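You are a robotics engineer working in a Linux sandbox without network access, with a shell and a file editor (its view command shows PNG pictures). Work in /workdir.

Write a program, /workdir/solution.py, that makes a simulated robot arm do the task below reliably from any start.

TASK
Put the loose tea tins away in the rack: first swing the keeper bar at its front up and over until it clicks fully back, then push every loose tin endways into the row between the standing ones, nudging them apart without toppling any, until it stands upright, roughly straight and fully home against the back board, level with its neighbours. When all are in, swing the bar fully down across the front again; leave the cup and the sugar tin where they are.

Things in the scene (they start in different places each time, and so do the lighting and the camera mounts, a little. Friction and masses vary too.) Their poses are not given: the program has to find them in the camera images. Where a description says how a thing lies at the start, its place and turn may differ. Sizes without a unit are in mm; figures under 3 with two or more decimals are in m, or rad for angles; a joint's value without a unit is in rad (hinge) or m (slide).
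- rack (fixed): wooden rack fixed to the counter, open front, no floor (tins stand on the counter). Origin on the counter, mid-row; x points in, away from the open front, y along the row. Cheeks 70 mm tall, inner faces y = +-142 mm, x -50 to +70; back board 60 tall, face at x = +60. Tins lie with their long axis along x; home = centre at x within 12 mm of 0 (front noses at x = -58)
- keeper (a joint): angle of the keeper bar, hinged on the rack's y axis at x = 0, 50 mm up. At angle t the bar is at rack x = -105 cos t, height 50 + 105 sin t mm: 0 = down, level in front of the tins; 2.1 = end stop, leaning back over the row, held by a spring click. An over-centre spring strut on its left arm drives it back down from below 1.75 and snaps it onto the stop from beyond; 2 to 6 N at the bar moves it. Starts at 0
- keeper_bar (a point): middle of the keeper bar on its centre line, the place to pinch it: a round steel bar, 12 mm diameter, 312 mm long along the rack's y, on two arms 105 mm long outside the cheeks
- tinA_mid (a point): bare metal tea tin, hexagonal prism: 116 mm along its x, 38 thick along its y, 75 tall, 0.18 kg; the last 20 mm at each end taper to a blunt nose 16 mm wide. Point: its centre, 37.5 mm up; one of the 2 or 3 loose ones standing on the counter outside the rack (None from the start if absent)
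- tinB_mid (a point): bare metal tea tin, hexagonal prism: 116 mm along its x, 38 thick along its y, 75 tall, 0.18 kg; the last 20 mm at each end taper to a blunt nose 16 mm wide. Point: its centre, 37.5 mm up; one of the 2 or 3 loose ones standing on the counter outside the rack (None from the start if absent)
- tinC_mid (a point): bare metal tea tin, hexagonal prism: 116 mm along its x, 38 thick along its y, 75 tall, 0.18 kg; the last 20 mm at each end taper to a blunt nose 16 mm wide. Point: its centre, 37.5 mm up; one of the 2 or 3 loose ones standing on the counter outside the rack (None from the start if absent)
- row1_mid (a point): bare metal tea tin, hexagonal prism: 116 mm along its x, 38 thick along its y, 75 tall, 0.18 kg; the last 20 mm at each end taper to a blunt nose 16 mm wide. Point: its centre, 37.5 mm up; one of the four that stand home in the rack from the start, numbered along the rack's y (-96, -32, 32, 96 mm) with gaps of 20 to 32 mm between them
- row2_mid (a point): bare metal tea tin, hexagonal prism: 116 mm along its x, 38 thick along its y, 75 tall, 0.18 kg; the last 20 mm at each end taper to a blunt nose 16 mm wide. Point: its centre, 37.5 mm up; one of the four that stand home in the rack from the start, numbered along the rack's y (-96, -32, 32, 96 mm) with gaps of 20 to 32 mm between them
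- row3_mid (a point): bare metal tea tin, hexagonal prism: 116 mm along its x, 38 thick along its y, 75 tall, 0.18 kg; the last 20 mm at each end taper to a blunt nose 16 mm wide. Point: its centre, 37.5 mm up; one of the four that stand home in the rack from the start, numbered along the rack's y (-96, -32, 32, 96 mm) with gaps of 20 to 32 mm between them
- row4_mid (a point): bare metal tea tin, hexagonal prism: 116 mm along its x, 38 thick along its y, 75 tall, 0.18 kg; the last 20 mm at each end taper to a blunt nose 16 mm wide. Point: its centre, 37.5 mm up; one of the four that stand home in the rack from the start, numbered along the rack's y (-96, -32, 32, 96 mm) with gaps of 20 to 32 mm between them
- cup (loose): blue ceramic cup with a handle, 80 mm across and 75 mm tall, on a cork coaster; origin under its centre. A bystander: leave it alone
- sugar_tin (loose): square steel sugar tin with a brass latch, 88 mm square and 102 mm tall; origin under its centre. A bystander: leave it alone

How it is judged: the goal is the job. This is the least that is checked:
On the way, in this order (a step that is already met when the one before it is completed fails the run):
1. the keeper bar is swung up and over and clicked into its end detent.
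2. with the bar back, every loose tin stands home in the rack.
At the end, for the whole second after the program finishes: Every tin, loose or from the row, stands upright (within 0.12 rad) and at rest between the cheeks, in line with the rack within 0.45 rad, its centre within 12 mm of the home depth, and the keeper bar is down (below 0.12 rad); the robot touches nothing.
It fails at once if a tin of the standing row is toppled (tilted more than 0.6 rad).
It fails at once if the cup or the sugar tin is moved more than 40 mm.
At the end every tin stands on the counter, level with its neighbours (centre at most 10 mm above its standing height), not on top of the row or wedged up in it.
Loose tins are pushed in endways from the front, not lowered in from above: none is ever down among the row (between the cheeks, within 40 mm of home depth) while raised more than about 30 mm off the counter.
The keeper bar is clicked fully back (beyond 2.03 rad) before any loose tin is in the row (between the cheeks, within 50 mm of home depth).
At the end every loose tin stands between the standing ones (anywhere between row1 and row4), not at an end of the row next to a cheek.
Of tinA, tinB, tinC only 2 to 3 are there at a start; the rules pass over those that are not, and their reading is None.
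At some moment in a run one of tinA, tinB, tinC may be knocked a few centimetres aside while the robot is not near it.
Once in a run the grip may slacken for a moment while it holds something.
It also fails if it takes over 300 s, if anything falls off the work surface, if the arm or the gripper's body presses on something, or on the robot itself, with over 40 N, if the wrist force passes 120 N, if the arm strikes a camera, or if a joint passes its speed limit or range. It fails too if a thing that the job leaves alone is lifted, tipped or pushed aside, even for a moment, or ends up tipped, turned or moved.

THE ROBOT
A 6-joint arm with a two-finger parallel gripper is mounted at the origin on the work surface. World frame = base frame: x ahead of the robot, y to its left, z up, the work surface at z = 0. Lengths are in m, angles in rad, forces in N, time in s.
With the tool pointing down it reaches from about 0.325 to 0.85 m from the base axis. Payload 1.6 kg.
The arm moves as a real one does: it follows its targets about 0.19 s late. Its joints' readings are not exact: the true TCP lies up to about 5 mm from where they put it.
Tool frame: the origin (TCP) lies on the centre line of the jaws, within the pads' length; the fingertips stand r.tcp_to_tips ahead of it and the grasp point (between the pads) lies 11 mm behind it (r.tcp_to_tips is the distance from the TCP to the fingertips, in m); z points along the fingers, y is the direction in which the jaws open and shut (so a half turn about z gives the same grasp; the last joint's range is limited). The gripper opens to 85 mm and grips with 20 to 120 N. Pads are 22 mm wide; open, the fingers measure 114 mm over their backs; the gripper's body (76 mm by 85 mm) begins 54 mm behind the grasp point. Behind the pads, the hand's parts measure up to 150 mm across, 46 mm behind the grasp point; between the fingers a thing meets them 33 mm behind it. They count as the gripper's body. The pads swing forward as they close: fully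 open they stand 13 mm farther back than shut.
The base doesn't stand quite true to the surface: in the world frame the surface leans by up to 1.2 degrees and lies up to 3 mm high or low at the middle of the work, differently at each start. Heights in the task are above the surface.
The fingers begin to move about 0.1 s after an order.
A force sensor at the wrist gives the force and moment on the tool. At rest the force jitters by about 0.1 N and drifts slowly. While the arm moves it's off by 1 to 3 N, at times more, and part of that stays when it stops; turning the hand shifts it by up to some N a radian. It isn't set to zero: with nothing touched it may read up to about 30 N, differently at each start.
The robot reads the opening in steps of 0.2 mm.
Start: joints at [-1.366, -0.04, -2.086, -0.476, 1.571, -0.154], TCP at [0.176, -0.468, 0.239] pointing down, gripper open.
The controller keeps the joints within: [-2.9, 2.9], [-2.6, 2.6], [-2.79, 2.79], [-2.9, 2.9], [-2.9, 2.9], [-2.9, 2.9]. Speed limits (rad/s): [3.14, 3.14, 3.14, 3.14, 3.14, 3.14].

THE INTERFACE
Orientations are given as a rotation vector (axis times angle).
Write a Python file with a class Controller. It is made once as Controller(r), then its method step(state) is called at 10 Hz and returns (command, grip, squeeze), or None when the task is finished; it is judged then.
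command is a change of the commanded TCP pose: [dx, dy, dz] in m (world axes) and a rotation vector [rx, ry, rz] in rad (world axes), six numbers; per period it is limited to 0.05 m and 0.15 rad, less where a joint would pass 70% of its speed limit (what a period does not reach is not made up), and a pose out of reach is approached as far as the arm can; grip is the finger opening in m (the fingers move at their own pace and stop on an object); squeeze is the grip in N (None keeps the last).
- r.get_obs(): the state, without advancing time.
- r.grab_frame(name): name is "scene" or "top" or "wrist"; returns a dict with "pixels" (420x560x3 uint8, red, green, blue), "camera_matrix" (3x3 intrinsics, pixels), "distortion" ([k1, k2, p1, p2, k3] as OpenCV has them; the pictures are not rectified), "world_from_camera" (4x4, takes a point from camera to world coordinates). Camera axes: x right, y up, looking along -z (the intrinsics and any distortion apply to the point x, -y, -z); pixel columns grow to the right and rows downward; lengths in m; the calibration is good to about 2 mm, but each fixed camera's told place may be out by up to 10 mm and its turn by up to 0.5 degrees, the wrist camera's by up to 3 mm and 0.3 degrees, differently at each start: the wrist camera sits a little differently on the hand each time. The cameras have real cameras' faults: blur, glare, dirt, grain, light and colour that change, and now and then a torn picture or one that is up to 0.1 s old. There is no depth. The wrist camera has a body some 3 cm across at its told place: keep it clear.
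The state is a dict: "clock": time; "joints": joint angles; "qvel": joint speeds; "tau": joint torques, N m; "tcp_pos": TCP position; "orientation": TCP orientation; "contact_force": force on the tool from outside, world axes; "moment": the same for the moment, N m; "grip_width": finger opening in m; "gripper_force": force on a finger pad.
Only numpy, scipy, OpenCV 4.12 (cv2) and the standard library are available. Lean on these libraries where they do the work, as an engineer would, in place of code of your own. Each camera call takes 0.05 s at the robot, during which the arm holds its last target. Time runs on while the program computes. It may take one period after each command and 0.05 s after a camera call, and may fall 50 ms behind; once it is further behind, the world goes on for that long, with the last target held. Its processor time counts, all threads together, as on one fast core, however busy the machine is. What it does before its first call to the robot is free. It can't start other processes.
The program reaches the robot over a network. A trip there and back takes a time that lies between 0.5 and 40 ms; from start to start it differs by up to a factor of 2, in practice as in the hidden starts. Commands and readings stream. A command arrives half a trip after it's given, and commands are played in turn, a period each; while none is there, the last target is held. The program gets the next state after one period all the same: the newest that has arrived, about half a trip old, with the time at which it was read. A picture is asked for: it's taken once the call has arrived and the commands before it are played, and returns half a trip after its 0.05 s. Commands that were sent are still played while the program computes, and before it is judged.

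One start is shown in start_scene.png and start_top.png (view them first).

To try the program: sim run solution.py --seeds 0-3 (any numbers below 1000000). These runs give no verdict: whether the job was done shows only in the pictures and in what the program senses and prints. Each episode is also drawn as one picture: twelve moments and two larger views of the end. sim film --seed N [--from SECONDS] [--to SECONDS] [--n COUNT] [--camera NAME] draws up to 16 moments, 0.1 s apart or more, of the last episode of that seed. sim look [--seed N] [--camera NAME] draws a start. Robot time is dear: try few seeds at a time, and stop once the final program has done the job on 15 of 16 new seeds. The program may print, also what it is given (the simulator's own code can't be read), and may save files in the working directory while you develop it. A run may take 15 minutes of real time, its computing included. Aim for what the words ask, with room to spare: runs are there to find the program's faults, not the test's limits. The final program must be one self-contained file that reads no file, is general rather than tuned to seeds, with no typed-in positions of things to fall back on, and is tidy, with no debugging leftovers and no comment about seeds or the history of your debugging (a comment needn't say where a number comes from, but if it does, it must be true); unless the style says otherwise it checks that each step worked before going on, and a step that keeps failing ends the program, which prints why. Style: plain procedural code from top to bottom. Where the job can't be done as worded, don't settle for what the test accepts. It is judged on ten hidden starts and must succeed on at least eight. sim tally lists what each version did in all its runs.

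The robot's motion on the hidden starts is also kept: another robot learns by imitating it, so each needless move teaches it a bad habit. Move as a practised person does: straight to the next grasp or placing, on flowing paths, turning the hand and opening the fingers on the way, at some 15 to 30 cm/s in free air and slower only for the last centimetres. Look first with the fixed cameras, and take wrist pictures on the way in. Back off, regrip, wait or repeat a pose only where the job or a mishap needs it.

View /workdir/start_scene.png

View /workdir/start_top.png

```bash
cd /workdir; ls -la; sim --help; sim run --help; sim look --help; sim film --help; nproc; python3 -c "import matplotlib" 
```

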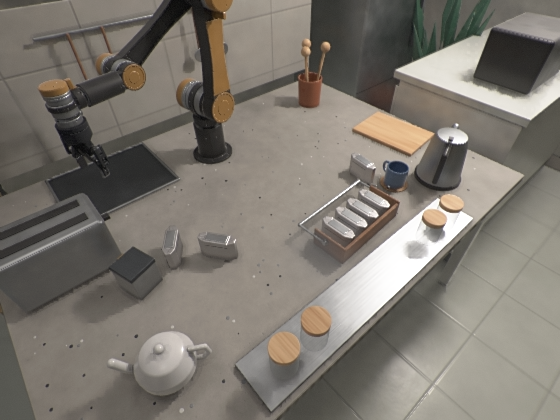

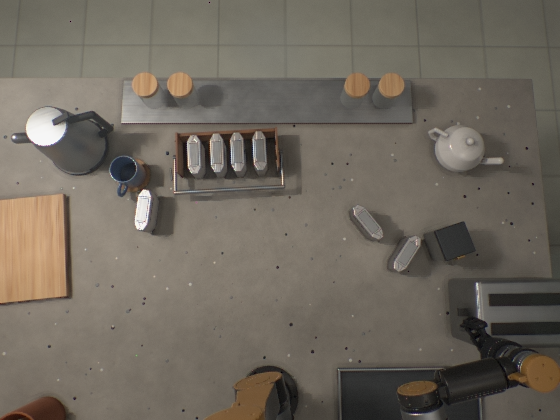

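```text
total 580
drwxr-xr-x  3 agent agent   4096 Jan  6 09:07 .
drwxr-xr-x 23 root  root    4096 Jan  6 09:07 ..
drwxr-xr-x  2 agent agent   4096 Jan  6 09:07 pics
-rw-r--r--  1 agent agent 305669 Jan  1  1970 start_scene.png
-rw-r--r--  1 agent agent 274293 Jan  1  1970 start_top.png
usage: sim [-h] {run,look,film,tally} ...

positional arguments:
  {run,look,film,tally}

options:
  -h, --help            show this help message and exit
usage: sim run [-h] [--seeds SEEDS] [--film] program

positional arguments:
  program

options:
  -h, --help     show this help message and exit
  --seeds SEEDS
  --film
usage: sim look [-h] [--seed SEED] [--camera CAMERA]

options:
  -h, --help       show this help message and exit
  --seed SEED
  --camera CAMERA
usage: sim film [-h] [--seed SEED] [--from START] [--to STOP] [--n N]
                [--camera CAMERA]

options:
  -h, --help       show this help message and exit
  --seed SEED
  --from START
  --to STOP
  --n N
  --camera CAMERA
4
Traceback (most recent call last):
  File "<string>", line 1, in <module>
    import matplotlib
ModuleNotFoundError: No module named 'matplotlib'
```

```bash
cd /workdir; for s in 0 1 2 3 4 5; do sim look --seed $s --camera top; done; sim look --seed 0 --camera wrist; sim look --seed 0; ls pics; sim tally; python3 -V; pip list 2>/dev/null
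```

```text
picture: /workdir/pics/look_1.png
picture: /workdir/pics/look_2.png
picture: /workdir/pics/look_3.png
picture: /workdir/pics/look_4.png
picture: /workdir/pics/look_5.png
picture: /workdir/pics/look_6.png
picture: /workdir/pics/look_7.png
picture: /workdir/pics/look_8.png
look_1.png
look_2.png
look_3.png
look_4.png
look_5.png
look_6.png
look_7.png
look_8.png
no runs yet
Python 3.13.15
```

```bash
cd /workdir; python3 -c "
import cv2,numpy as np
im=[cv2.imread(f'pics/look_{i}.png') for i in range(1,9)]
print([i.shape for i in im])
cv2.imwrite('m.png',np.vstack([np.hstack(im[0:3]),np.hstack(im[3:6])]))
"
```

View /workdir/m.png

View /workdir/pics/look_7.png

View /workdir/pics/look_8.png

```text
[(420, 560, 3), (420, 560, 3), (420, 560, 3), (420, 560, 3), (420, 560, 3), (420, 560, 3), (420, 560, 3), (420, 560, 3)]
```

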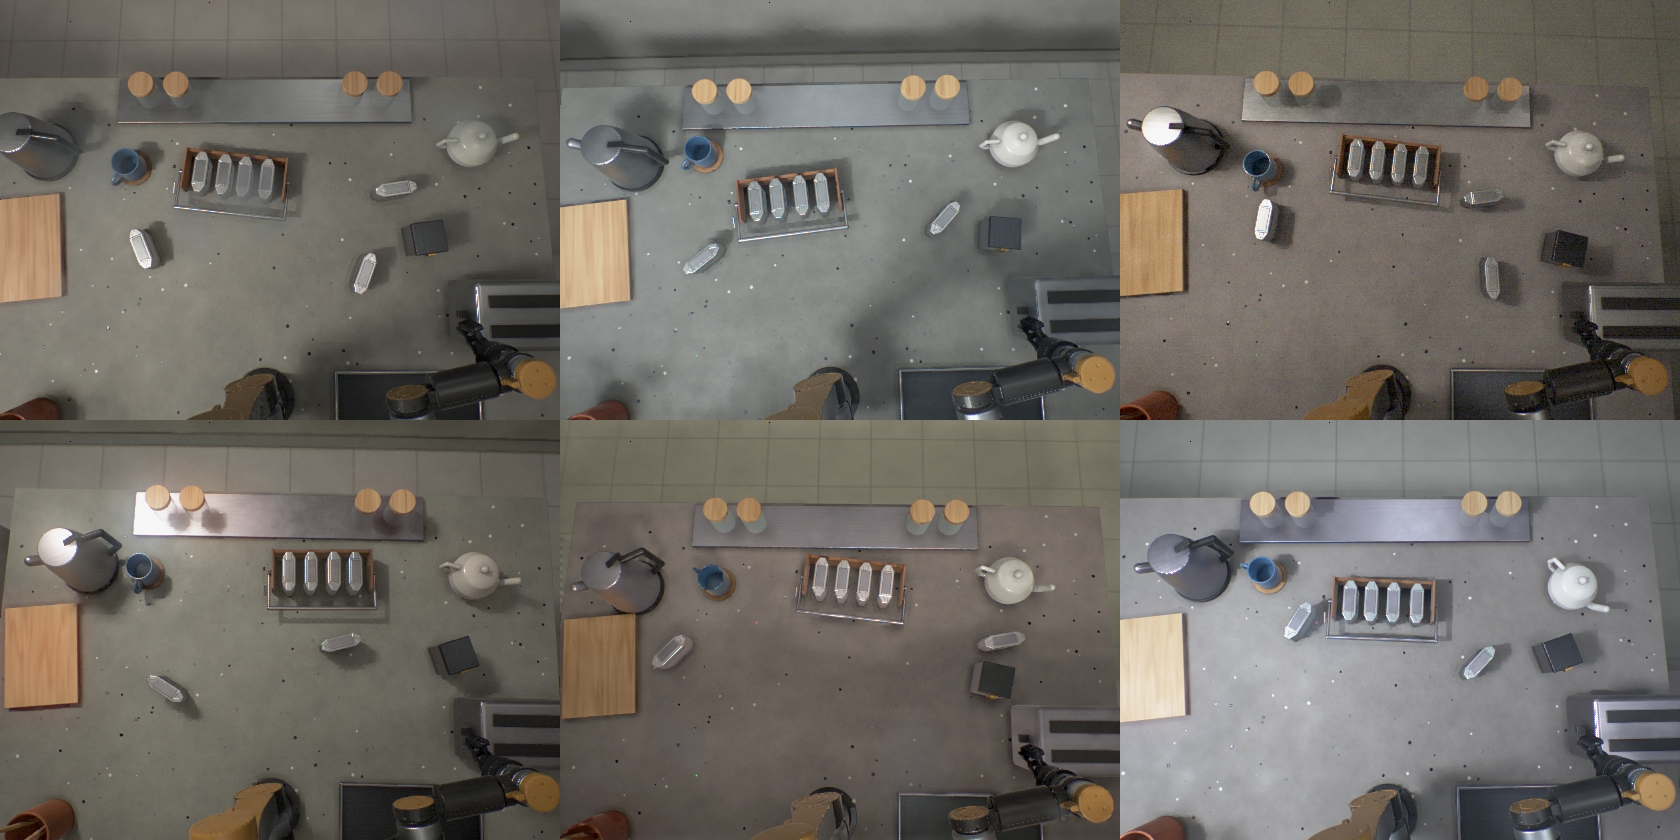

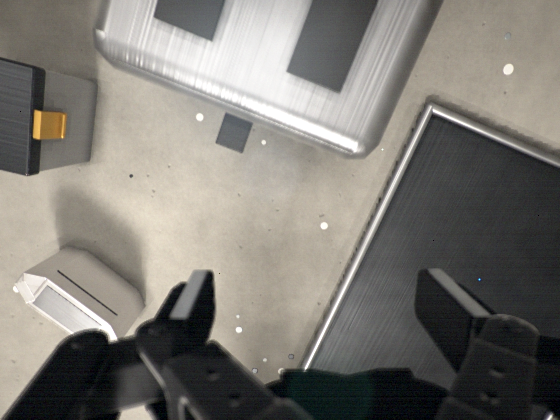

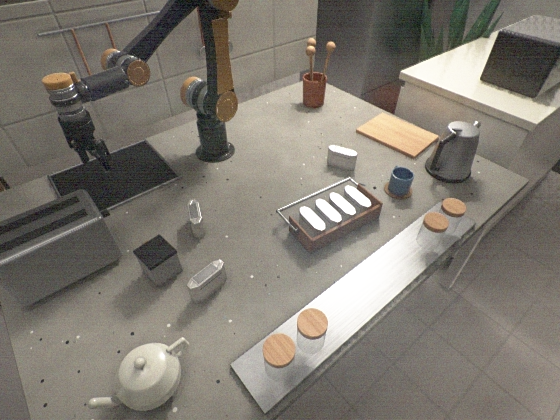

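```bash
cd /workdir; mkdir -p dev data; cat > dev/snap.py <<'E'
import pickle,os,glob
class Controller:
    def __init__(s,r): s.r=r
    def step(s,st):
        d={n:s.r.grab_frame(n) for n in ("top","scene","wrist")}
        d['top2']=s.r.grab_frame('top'); d['st']=st; d['tips']=s.r.tcp_to_tips
        k=0
        while os.path.exists(f'/workdir/data/snap{k}.pkl'): k+=1
        pickle.dump(d,open(f'/workdir/data/snap{k}.pkl','wb'))
        print(k)
        return None
E
time sim run dev/snap.py --seeds 0-3; ls data pics; python3 -c "
import pickle,numpy as np
np.set_printoptions(precision=4,suppress=True)
d=pickle.load(open('data/snap0.pkl','rb'))
for n in ('top','scene','wrist'):
    print(n,{k:v for k,v in d[n].items() if k!='pixels'})
print(d['st'],d['tips'])"
```

```text
seed 0: ran (1.62 s)
  peaks (forces smoothed over 0.04 s; joint_speed as a share of its limit): {'wrist_N': 0.05, 'joint_speed': 0.0}
  printed:
    3
seed 1: ran (1.61 s)
  peaks (forces smoothed over 0.04 s; joint_speed as a share of its limit): {'wrist_N': 0.01, 'joint_speed': 0.0}
  printed:
    1
seed 2: ran (1.66 s)
  peaks (forces smoothed over 0.04 s; joint_speed as a share of its limit): {'wrist_N': 0.01, 'joint_speed': 0.0}
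  printed:
    2
seed 3: ran (1.63 s)
  peaks (forces smoothed over 0.04 s; joint_speed as a share of its limit): {'wrist_N': 0.04, 'joint_speed': 0.0}
  printed:
    0
4 run
data:
snap0.pkl
snap1.pkl
snap2.pkl
snap3.pkl

pics:
look_1.png
look_2.png
look_3.png
look_4.png
look_5.png
look_6.png
look_7.png
look_8.png
top {'camera_matrix': array([[403.4275,   0.    , 281.775 ],
       [  0.    , 403.2992, 209.2258],
       [  0.    ,   0.    ,   1.    ]]), 'distortion': array([ 0.0076, -0.0499, -0.0001, -0.0005,  0.0331]), 'world_from_camera': array([[ 0.0236,  0.9895, -0.1426,  0.3407],
       [-0.9997,  0.0218, -0.0136, -0.0429],
       [-0.0103,  0.1429,  0.9897,  1.2129],
       [ 0.    ,  0.    ,  0.    ,  1.    ]])}
scene {'camera_matrix': array([[342.6937,   0.    , 286.1237],
       [  0.    , 342.265 , 211.5388],
       [  0.    ,   0.    ,   1.    ]]), 'distortion': array([-0.0529,  0.0621,  0.0002,  0.0004, -0.021 ]), 'world_from_camera': array([[ 0.64  , -0.5475,  0.5391,  1.1355],
       [ 0.7683,  0.4452, -0.46  , -0.5698],
       [ 0.0119,  0.7086,  0.7055,  0.8392],
       [ 0.    ,  0.    ,  0.    ,  1.    ]])}
wrist {'camera_matrix': array([[339.9987,   0.    , 275.3963],
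       [  0.    , 339.955 , 213.5687],
       [  0.    ,   0.    ,   1.    ]]), 'distortion': array([-0.0498,  0.0519, -0.0003,  0.0008, -0.0152]), 'world_from_camera': array([[-0.9357,  0.3401,  0.0939,  0.2141],
       [-0.3528, -0.8999, -0.2565, -0.5251],
       [-0.0027, -0.2731,  0.962 ,  0.3717],
       [ 0.    ,  0.    ,  0.    ,  1.    ]])}
{'clock': 0.0, 'joints': array([-1.3646, -0.038 , -2.0887, -0.4734,  1.5726, -0.1538]), 'qvel': array([-0.001 ,  0.0009,  0.    ,  0.0005, -0.0004, -0.0009]), 'tau': array([ -0.3306, -15.1867,  16.5767,  -4.2754,  -0.0422,  -0.0007]), 'tcp_pos': array([ 0.1762, -0.4665,  0.2367]), 'orientation': array([-2.5785,  1.7846,  0.0055]), 'contact_force': array([ 2.1775, -0.005 ,  0.2106]), 'moment': array([-0.0076, -0.0272,  0.0222]), 'gripper_force': 0.0, 'grip_width': 0.085428} 0.008

real	0m4.498s
user	0m0.022s
sys	0m0.007s
```

```bash
cd /workdir; sed -i "s|        k=0|        k=int(abs(d['top']['world_from_camera'][0,3])*1e6)|; /while os.path/d" dev/snap.py; mv data/snap3.pkl data/s0.pkl; mv data/snap1.pkl data/s1.pkl; mv data/snap2.pkl data/s2.pkl; mv data/snap0.pkl data/s3.pkl
sim run dev/snap.py --seeds 4-19 > o.txt; python3 - <<'E'
import re,os
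t=open('o.txt').read()
for s,k in re.findall(r'seed (\d+):.*?printed:\s+(\d+)',t,re.S): os.rename(f'data/snap{k}.pkl',f'data/s{s}.pkl')
import pickle,cv2,numpy as np
from scipy.spatial.transform import Rotation as R
np.set_printoptions(precision=4,suppress=True)
ims=[]
for s in range(20):
    d=pickle.load(open(f'data/s{s}.pkl','rb'))
    T=np.eye(4);T[:3,:3]=R.from_rotvec(d['st']['orientation']).as_matrix();T[:3,3]=d['st']['tcp_pos']
    X=np.linalg.inv(T)@d['wrist']['world_from_camera']
    print(s,X[:3,3],R.from_matrix(X[:3,:3]).as_rotvec(),d['top']['world_from_camera'][:3,3],d['scene']['world_from_camera'][:3,3])
    ims.append(d['top']['pixels'][70:380,:,::-1])
print(X)
ims=ims[6:]+[ims[0]]
cv2.imwrite('m.png',np.vstack([np.hstack(ims[i:i+3]) for i in range(0,15,3)]))
E
```

View /workdir/m.png

```text
0 [ 0.0674 -0.0152 -0.1353] [2.0773 2.0762 0.2825] [ 0.3602 -0.0598  1.1935] [ 1.1339 -0.5692  0.8454]
1 [ 0.0674 -0.0152 -0.1353] [2.0774 2.0761 0.2824] [ 0.3573 -0.0331  1.2115] [ 1.1514 -0.5792  0.7967]
2 [ 0.0674 -0.0152 -0.1353] [2.0774 2.0762 0.2824] [ 0.3479 -0.0363  1.2175] [ 1.1487 -0.5619  0.8251]
3 [ 0.0674 -0.0152 -0.1353] [2.0774 2.0762 0.2824] [ 0.3407 -0.0429  1.2129] [ 1.1355 -0.5698  0.8392]
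4 [ 0.0674 -0.0152 -0.1353] [2.0774 2.0762 0.2824] [ 0.3534 -0.0438  1.2155] [ 1.1591 -0.5381  0.8326]
5 [ 0.0674 -0.0152 -0.1353] [2.0773 2.0762 0.2825] [ 0.3498 -0.0445  1.1985] [ 1.1421 -0.5837  0.8227]
6 [ 0.0674 -0.0153 -0.1353] [2.0774 2.0761 0.2825] [ 0.3919 -0.0531  1.2088] [ 1.1481 -0.5651  0.8325]
7 [ 0.0674 -0.0152 -0.1353] [2.0774 2.0762 0.2824] [ 0.3219 -0.0654  1.1932] [ 1.1192 -0.5868  0.8055]
8 [ 0.0674 -0.0152 -0.1353] [2.0774 2.0762 0.2823] [ 0.3796 -0.0272  1.2087] [ 1.1748 -0.5568  0.8028]
9 [ 0.0674 -0.0152 -0.1353] [2.0774 2.0762 0.2825] [ 0.3686 -0.0255  1.2168] [ 1.1496 -0.5448  0.8141]
10 [ 0.0674 -0.0152 -0.1353] [2.0774 2.0762 0.2824] [ 0.3931 -0.0571  1.2231] [ 1.1479 -0.5575  0.821 ]
11 [ 0.0674 -0.0152 -0.1353] [2.0774 2.0762 0.2824] [ 0.3347 -0.036   1.2169] [ 1.1211 -0.5368  0.8361]
12 [ 0.0674 -0.0152 -0.1353] [2.0774 2.0762 0.2824] [ 0.3411 -0.0171  1.2012] [ 1.1282 -0.5426  0.8548]
13 [ 0.0674 -0.0152 -0.1353] [2.0774 2.0762 0.2824] [ 0.3878 -0.0439  1.2205] [ 1.1655 -0.5601  0.8259]
14 [ 0.0674 -0.0152 -0.1354] [2.0774 2.0761 0.2823] [ 0.3588 -0.0236  1.2068] [ 1.1435 -0.5606  0.8353]
15 [ 0.0674 -0.0153 -0.1354] [2.0774 2.0762 0.2823] [ 0.3446 -0.0509  1.2139] [ 1.1313 -0.5962  0.8073]
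16 [ 0.0674 -0.0152 -0.1353] [2.0774 2.0762 0.2824] [ 0.3511 -0.0485  1.2166] [ 1.1615 -0.5532  0.8205]
17 [ 0.0674 -0.0152 -0.1353] [2.0775 2.0761 0.2824] [ 0.3698 -0.0414  1.2003] [ 1.1448 -0.5836  0.828 ]
18 [ 0.0674 -0.0152 -0.1353] [2.0774 2.0762 0.2825] [ 0.341  -0.0574  1.2091] [ 1.1327 -0.5574  0.8211]
19 [ 0.0674 -0.0153 -0.1353] [2.0774 2.0761 0.2824] [ 0.3612 -0.0534  1.2059] [ 1.1521 -0.5699  0.8238]
[[ 0.0006  0.9637  0.2672  0.0674]
 [ 1.     -0.0006 -0.0002 -0.0153]
 [-0.0001  0.2672 -0.9637 -0.1353]
 [ 0.      0.      0.      1.    ]]
```

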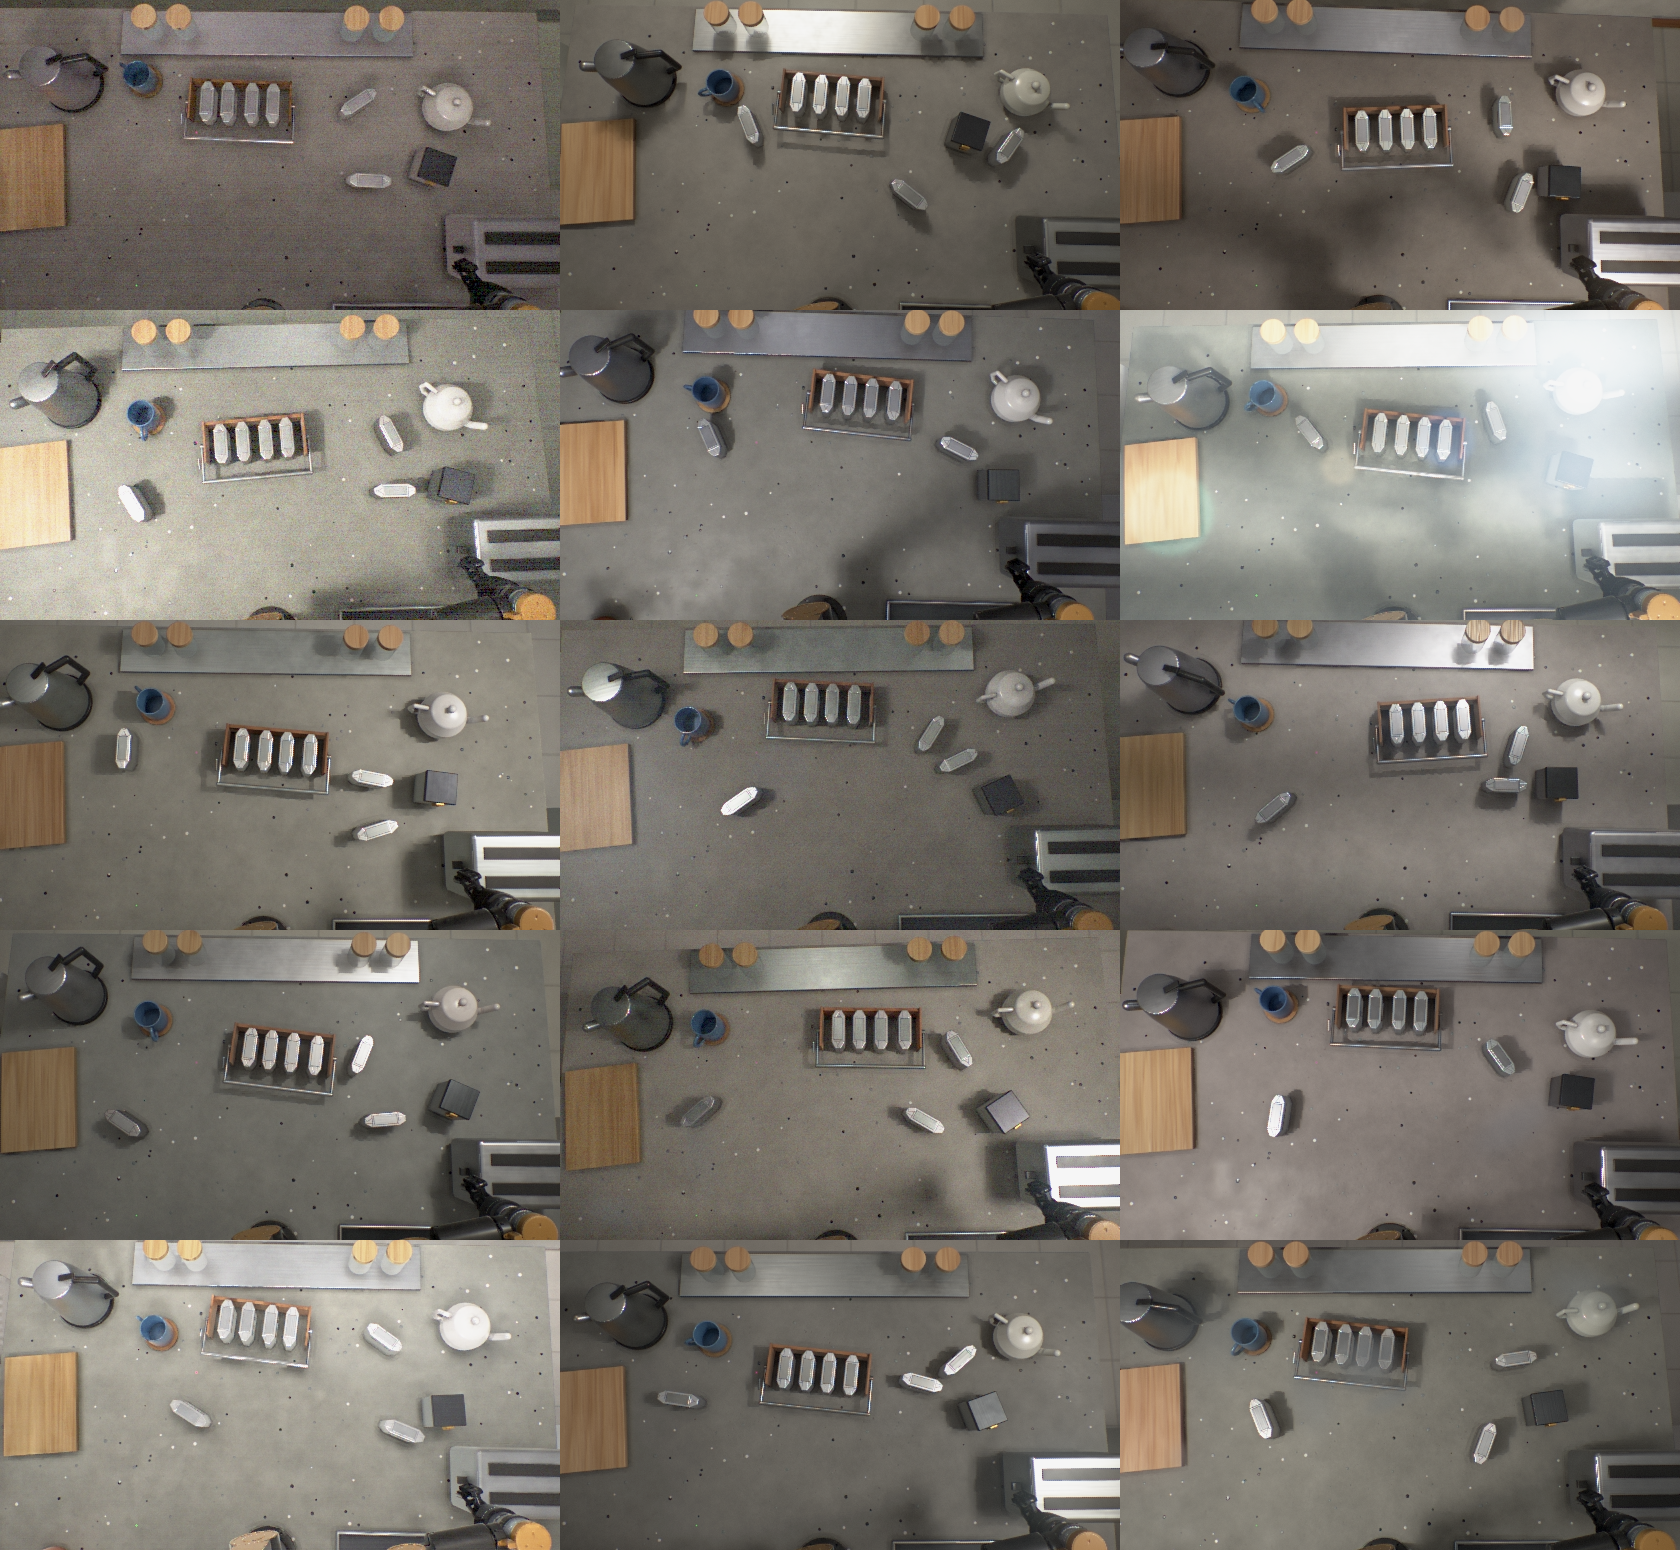

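```bash
cd /workdir; cat > dev/c.py <<'E'
import pickle,cv2,numpy as np
np.set_printoptions(precision=4,suppress=True,linewidth=160)
def load(s): return pickle.load(open(f'/workdir/data/s{s}.pkl','rb'))
def project(f,P):
    T=f['world_from_camera'];Q=(np.asarray(P,float).reshape(-1,3)-T[:3,3])@T[:3,:3]*[1,-1,-1]
    x,y=Q[:,0]/Q[:,2],Q[:,1]/Q[:,2];k1,k2,p1,p2,k3=f['distortion'];r=x*x+y*y;g=1+r*(k1+r*(k2+r*k3));K=f['camera_matrix']
    return np.stack([K[0,0]*(x*g+2*p1*x*y+p2*(r+2*x*x))+K[0,2],K[1,1]*(y*g+p1*(r+2*y*y)+2*p2*x*y)+K[1,2]],1)
def ortho(f,z,res=.002,X=(.9,.15),Y=(.6,-.65)):
    xs=np.arange(X[0],X[1],-res);ys=np.arange(Y[0],Y[1],-res)
    G=np.stack(np.broadcast_arrays(xs[:,None],ys[None],z),-1)
    m=project(f,G).reshape(len(xs),len(ys),2).astype('f4')
    return cv2.remap(f['pixels'],m,None,cv2.INTER_CUBIC)
E
cd dev; python3 -c "
from c import *
o=[np.hstack([ortho(load(s)[n],.075,.0015) for n in ('top','scene')]) for s in (6,11,16)]
cv2.imwrite('../m.png',np.vstack(o)[:,:,::-1])"
```

View /workdir/m.png

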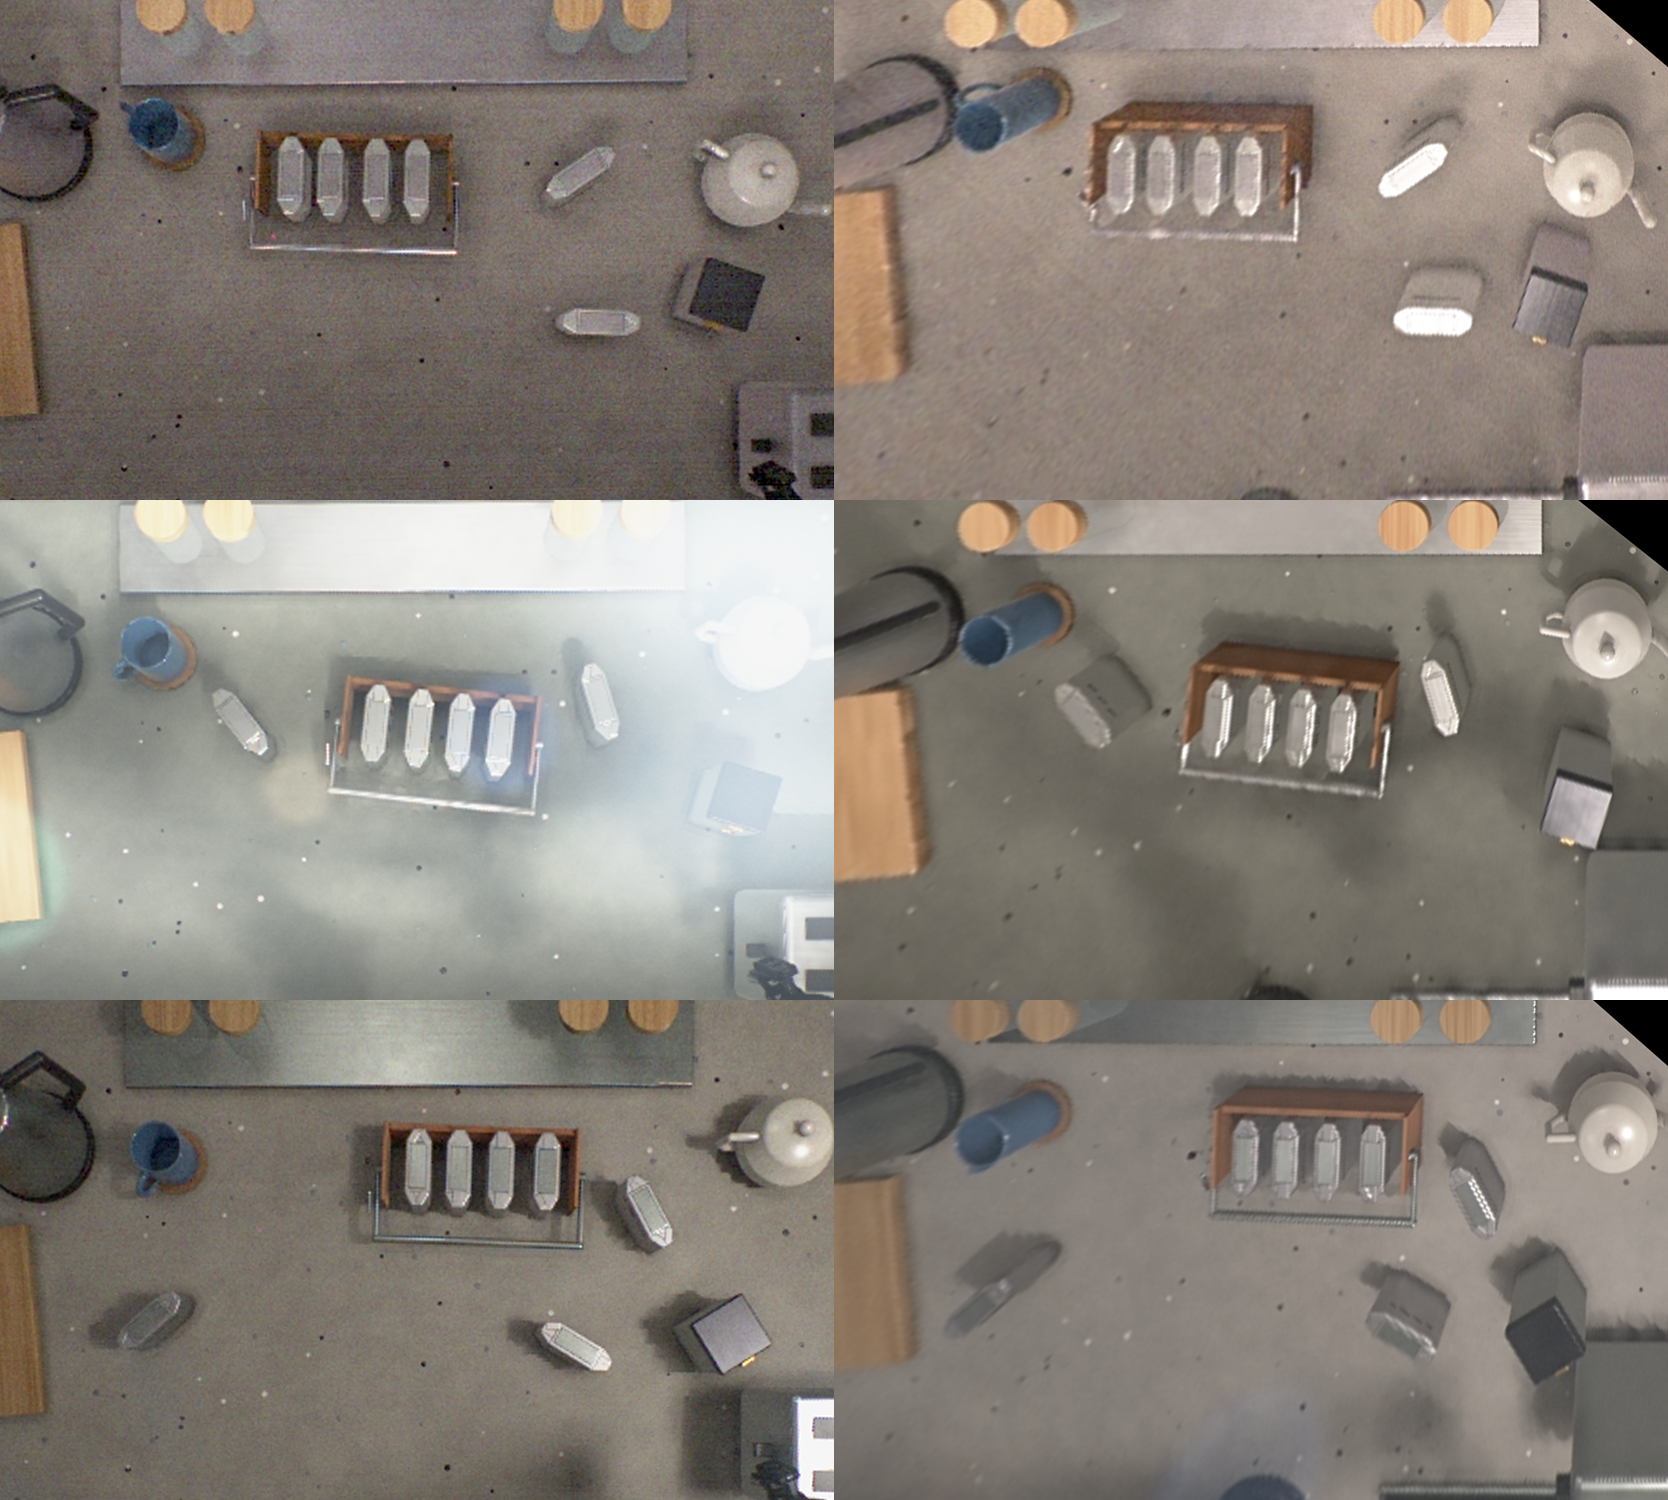

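```bash
cd /workdir/dev; cat > det.py <<'E'
from c import *
import time
from scipy import ndimage
OUT=np.array([[58,8],[38,19],[-38,19],[-58,8],[-58,-8],[-38,-19],[38,-19],[58,-8]])*1e-3
def rot2(a): return np.array([[np.cos(a),-np.sin(a)],[np.sin(a),np.cos(a)]])
def plan(f,z,xs,ys):
    G=np.stack(np.broadcast_arrays(xs[:,None],ys[None],z),-1)
    m=project(f,G).reshape(len(xs),len(ys),2).astype('f4')
    return cv2.remap(f['pixels'],m,None,cv2.INTER_LINEAR,borderMode=cv2.BORDER_REPLICATE)
def outline(step):
    P=[];N=[];S=[]
    for i in range(8):
        a,b=OUT[i],OUT[(i+1)%8];L=np.linalg.norm(b-a);n=max(2,round(L/step))
        t=(np.arange(n)+.5)/n;d=(b-a)/L
        P.append(a+t[:,None]*(b-a));N.append(np.tile([-d[1],d[0]],(n,1)));S+= [i]*n
    return np.vstack(P),np.vstack(N),np.array(S)
def detect(f,res=.003):
    xs=np.arange(.15,.9,res);ys=np.arange(-.65,.65,res)
    im=plan(f,.075,xs,ys).astype('f4')
    g=cv2.GaussianBlur(np.log(im.min(2)*.5+im.mean(2)*.5+10),(0,0),.8)
    gx=cv2.Sobel(g,-1,0,1)/8;gy=cv2.Sobel(g,-1,1,0)/8
    m=np.hypot(gx,gy);e=m+2*np.median(m)+.005;gx/=e;gy/=e
    P,N,S=outline(.004);h=22
    best=np.full(g.shape,-1,'f4');arg=np.zeros(g.shape)
    W=np.where(np.isin(S,(1,5)),1,1.6);W=W/W.sum()
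    for a in np.arange(36)*np.pi/36:
        p=P@rot2(a).T/res+h;n=N@rot2(a).T*W[:,None]
        K=np.zeros((2,2*h+1,2*h+1),'f4');i=np.round(p).astype(int)
        for c in (0,1): np.add.at(K[c],(i[:,0],i[:,1]),n[:,c])
        s=cv2.filter2D(gx,-1,K[0])+cv2.filter2D(gy,-1,K[1])
        u=s>best;best[u]=s[u];arg[u]=a
    pk=np.argwhere((best==ndimage.maximum_filter(best,15))&(best>.15))
    out=[(xs[i],ys[j],arg[i,j],best[i,j]) for i,j in pk]
    return sorted(out,key=lambda t:-t[3])
if __name__=='__main__':
  for s in range(20):
    d=load(s)
    for n in ('top','scene'):
        t=time.process_time();o=detect(d[n]);t=time.process_time()-t
        print(s,n[:3],'%.2f'%t,' '.join('(%d %d %d|%d)'%(a*1e3,b*1e3,np.degrees(c),e*100) for a,b,c,e in o[:10]))
E
python3 det.py
```

```text
0 top 0.58 (348 -274 155|89) (423 343 25|89) (639 184 175|89) (585 -370 100|87) (633 115 170|87) (618 -7 170|86) (624 58 175|82) (261 -587 5|70) (300 -626 90|65) (603 646 90|58)
0 sce 0.53 (570 -370 100|80) (597 4 170|78) (603 70 170|75) (615 199 170|74) (609 130 170|74) (393 364 25|70) (327 -271 160|68) (159 -575 90|66) (159 -632 90|64) (627 610 95|64)
1 top 0.53 (570 28 5|90) (564 88 5|90) (549 217 5|89) (558 157 5|89) (489 -319 135|88) (387 367 130|78) (252 -575 0|65) (294 -650 90|62) (294 -620 90|62) (222 -608 95|61)
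1 sce 0.50 (585 10 5|91) (579 70 5|91) (564 199 5|90) (570 139 5|90) (504 -337 135|89) (399 352 130|79) (723 -529 20|59) (180 -572 90|53) (522 145 155|52) (552 -55 5|52)
2 top 0.46 (684 91 175|89) (498 346 175|89) (675 28 175|89) (669 -37 175|89) (663 -100 175|89) (342 -301 5|82) (573 -280 100|67) (270 -587 10|65) (240 -587 5|63) (309 -629 90|63)
2 sce 0.45 (672 97 175|86) (666 31 175|84) (657 -31 175|83) (654 -94 175|82) (192 -572 90|66) (174 -614 90|62) (708 61 85|60) (717 -538 5|60) (639 547 105|59) (702 1 85|57)
3 top 0.49 (678 -40 0|90) (678 -106 0|90) (681 -172 0|90) (681 -235 0|90) (471 -193 105|81) (330 295 59|79) (297 -635 90|62) (261 -596 10|61) (228 -632 85|61) (756 -169 90|56)
3 sce 0.52 (684 -232 0|84) (684 -169 0|82) (684 -103 0|74) (681 -40 5|70) (198 -578 90|66) (723 -130 90|62) (720 -70 90|61) (723 -190 90|58) (693 -544 5|58) (198 -617 90|58)
4 top 0.49 (660 -157 175|91) (666 -91 175|90) (672 -28 175|90) (681 34 175|89) (498 -490 100|85) (459 463 135|82) (219 -626 95|63) (288 -632 90|58) (246 -590 0|56) (249 -511 0|55)
4 sce 0.51 (492 -493 100|90) (657 -154 175|88) (675 40 175|87) (663 -88 175|85) (669 -22 175|85) (495 403 140|64) (345 -454 29|61) (447 472 135|58) (675 493 160|55) (879 -304 0|55)
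5 top 0.52 (594 -22 175|91) (597 40 175|91) (591 -88 175|91) (603 100 175|90) (417 -259 135|87) (546 247 149|80) (264 -581 175|68) (225 -620 95|66) (294 -623 90|65) (225 -584 0|64)
5 sce 0.52 (594 -94 175|88) (597 -28 175|87) (600 37 175|86) (600 100 175|86) (543 244 149|81) (426 -268 135|62) (642 -523 25|57) (171 -638 90|54) (537 -103 85|54) (774 307 125|53)
6 top 0.50 (633 -25 0|83) (636 106 0|81) (633 37 0|80) (636 166 0|79) (417 -298 90|77) (642 -268 125|74) (222 -620 105|49) (654 511 140|48) (294 -644 90|48) (249 -599 0|47)
6 sce 0.52 (645 -265 125|86) (420 -295 85|84) (636 -19 0|82) (639 169 0|80) (636 40 175|78) (639 109 175|76) (756 496 115|51) (474 -316 85|51) (798 367 100|48) (735 553 115|48)
7 top 0.53 (642 -85 175|92) (657 106 175|92) (651 40 175|92) (648 -22 175|92) (558 241 25|88) (516 -493 145|86) (372 -217 50|81) (300 -647 90|64) (831 289 25|63) (231 -632 90|62)
7 sce 0.52 (639 -76 175|86) (645 -13 175|83) (645 49 175|78) (516 -490 145|76) (654 115 175|75) (180 -569 90|65) (369 -208 50|63) (690 82 90|60) (687 10 90|60) (180 -608 90|59)
8 top 0.56 (561 -136 5|91) (552 -10 5|91) (555 -70 5|91) (546 55 5|91) (381 -397 160|87) (462 253 125|87) (603 -352 5|78) (252 -599 5|64) (294 -638 90|63) (219 -602 0|60)
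8 sce 0.57 (576 -139 5|82) (570 -76 5|79) (564 49 5|79) (567 -16 5|78) (618 -352 0|78) (399 -397 160|77) (483 244 125|69) (666 628 90|60) (672 568 95|58) (807 466 40|55)
9 top 0.57 (567 7 5|87) (564 73 5|86) (573 -52 5|86) (558 136 5|86) (411 -355 90|83) (576 -355 25|79) (396 385 29|76) (264 -587 5|64) (186 -641 90|63) (309 -626 90|61)
9 sce 0.52 (558 -52 5|90) (552 7 5|89) (549 73 5|88) (546 136 0|88) (378 391 29|79) (561 -352 25|66) (426 -632 95|64) (618 -502 40|62) (882 -298 0|57) (162 -569 90|57)
10 top 0.54 (666 -7 175|91) (651 -199 175|91) (663 -70 175|90) (657 -133 175|90) (516 -385 65|88) (531 331 25|79) (294 -626 90|66) (252 -587 0|66) (222 -614 100|54) (750 -205 90|54)
10 sce 0.53 (657 -193 175|90) (672 4 175|90) (666 -61 175|88) (663 -124 175|88) (522 -382 65|85) (528 346 25|78) (648 589 105|64) (660 -529 40|60) (627 334 119|57) (846 -160 90|56)
11 top 0.51 (567 37 175|89) (552 -88 175|88) (558 -28 175|88) (543 -148 175|87) (570 241 40|77) (597 -298 14|74) (219 -635 95|60) (291 -635 90|57) (252 -593 10|55) (156 -517 0|49)
11 sce 0.51 (603 -307 14|90) (552 -160 175|88) (573 25 175|86) (558 -97 175|86) (564 -37 175|85) (576 226 40|79) (750 499 115|58) (876 -445 0|54) (660 -575 125|52) (669 -532 54|52)
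12 top 0.56 (543 -52 175|92) (537 -121 175|92) (549 7 175|92) (555 73 175|92) (552 406 0|89) (471 -298 80|88) (327 -307 105|86) (294 -641 90|72) (225 -632 95|65) (462 82 90|65)
12 sce 0.54 (549 -130 175|89) (555 -64 175|87) (561 -7 175|82) (570 58 175|82) (480 -304 80|61) (180 -569 95|57) (507 -16 90|53) (408 -409 155|52) (741 469 175|52) (159 -445 90|51)
13 top 0.53 (411 259 125|89) (699 118 175|88) (696 55 175|88) (687 -70 175|88) (693 -4 175|88) (597 -289 145|83) (519 -364 115|83) (258 -584 5|68) (303 -623 90|60) (162 -644 90|54)
13 sce 0.51 (690 109 175|91) (681 -76 175|91) (684 -13 175|91) (687 46 175|90) (594 -295 145|73) (174 -575 90|68) (744 556 115|63) (174 -623 90|63) (705 -505 25|63) (516 -367 115|62)
14 top 0.54 (624 -214 5|92) (612 -85 5|91) (606 -22 5|91) (618 -151 5|91) (555 -373 165|84) (438 -337 90|81) (360 313 130|79) (300 -629 90|65) (222 -632 95|62) (258 -587 5|56)
14 sce 0.53 (609 -25 5|65) (174 -572 90|58) (645 499 100|54) (174 -632 90|53) (771 478 29|51) (570 -232 95|51) (420 -418 0|49) (651 -112 95|48) (645 -49 95|48) (630 -151 14|47)
15 top 0.51 (576 70 175|93) (561 -52 175|93) (555 -121 175|93) (570 10 175|93) (375 -313 95|90) (558 -250 155|89) (351 421 59|81) (303 -629 90|69) (795 373 90|66) (231 -623 95|64)
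15 sce 0.54 (561 -127 175|80) (567 -58 175|78) (582 64 175|75) (576 4 175|74) (570 -259 160|72) (198 -575 90|67) (201 -623 90|62) (390 -322 100|60) (642 616 105|54) (633 -235 165|53)
16 top 0.52 (648 -88 0|89) (648 -25 0|88) (645 -151 0|88) (642 -220 0|88) (381 -262 59|84) (582 -373 29|77) (420 376 130|67) (291 -638 90|54) (213 -602 0|52) (249 -602 0|51)
16 sce 0.51 (666 -16 175|81) (663 -76 175|80) (660 -205 175|79) (660 -139 175|77) (177 -569 90|59) (156 -307 90|57) (177 -650 90|54) (696 -599 155|52) (153 -364 90|48) (816 358 95|47)
17 top 0.55 (675 -67 175|90) (372 331 175|90) (678 -4 175|89) (681 64 175|89) (684 124 0|88) (549 -292 35|82) (243 -578 5|72) (216 -578 0|68) (285 -650 90|65) (285 -620 90|63)
17 sce 0.53 (690 -73 175|89) (693 121 175|88) (693 -10 175|87) (693 58 175|87) (567 -304 35|84) (378 328 175|79) (195 -578 90|67) (195 -641 90|64) (654 -538 0|58) (744 538 115|57)
18 top 0.52 (657 -46 175|88) (663 13 175|87) (678 145 175|86) (672 82 175|86) (366 -367 70|82) (633 -316 54|81) (402 235 59|80) (228 -623 90|61) (297 -650 90|58) (156 -647 90|54)
18 sce 0.53 (639 -319 54|90) (378 -370 70|89) (663 -46 175|86) (669 13 175|84) (678 82 175|82) (684 142 175|82) (183 -575 95|61) (798 508 115|58) (411 235 59|56) (183 -620 95|53)
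19 top 0.52 (558 -4 175|93) (549 -70 175|92) (570 118 175|92) (564 55 175|92) (594 -379 130|92) (531 -271 74|91) (480 418 80|86) (306 -650 90|68) (237 -575 0|59) (240 -614 95|58)
19 sce 0.54 (582 -391 130|84) (552 115 175|84) (540 -10 175|83) (546 52 175|83) (537 -76 175|81) (459 418 85|67) (162 -587 95|67) (159 -626 90|63) (516 -280 74|58) (498 97 90|55)
```

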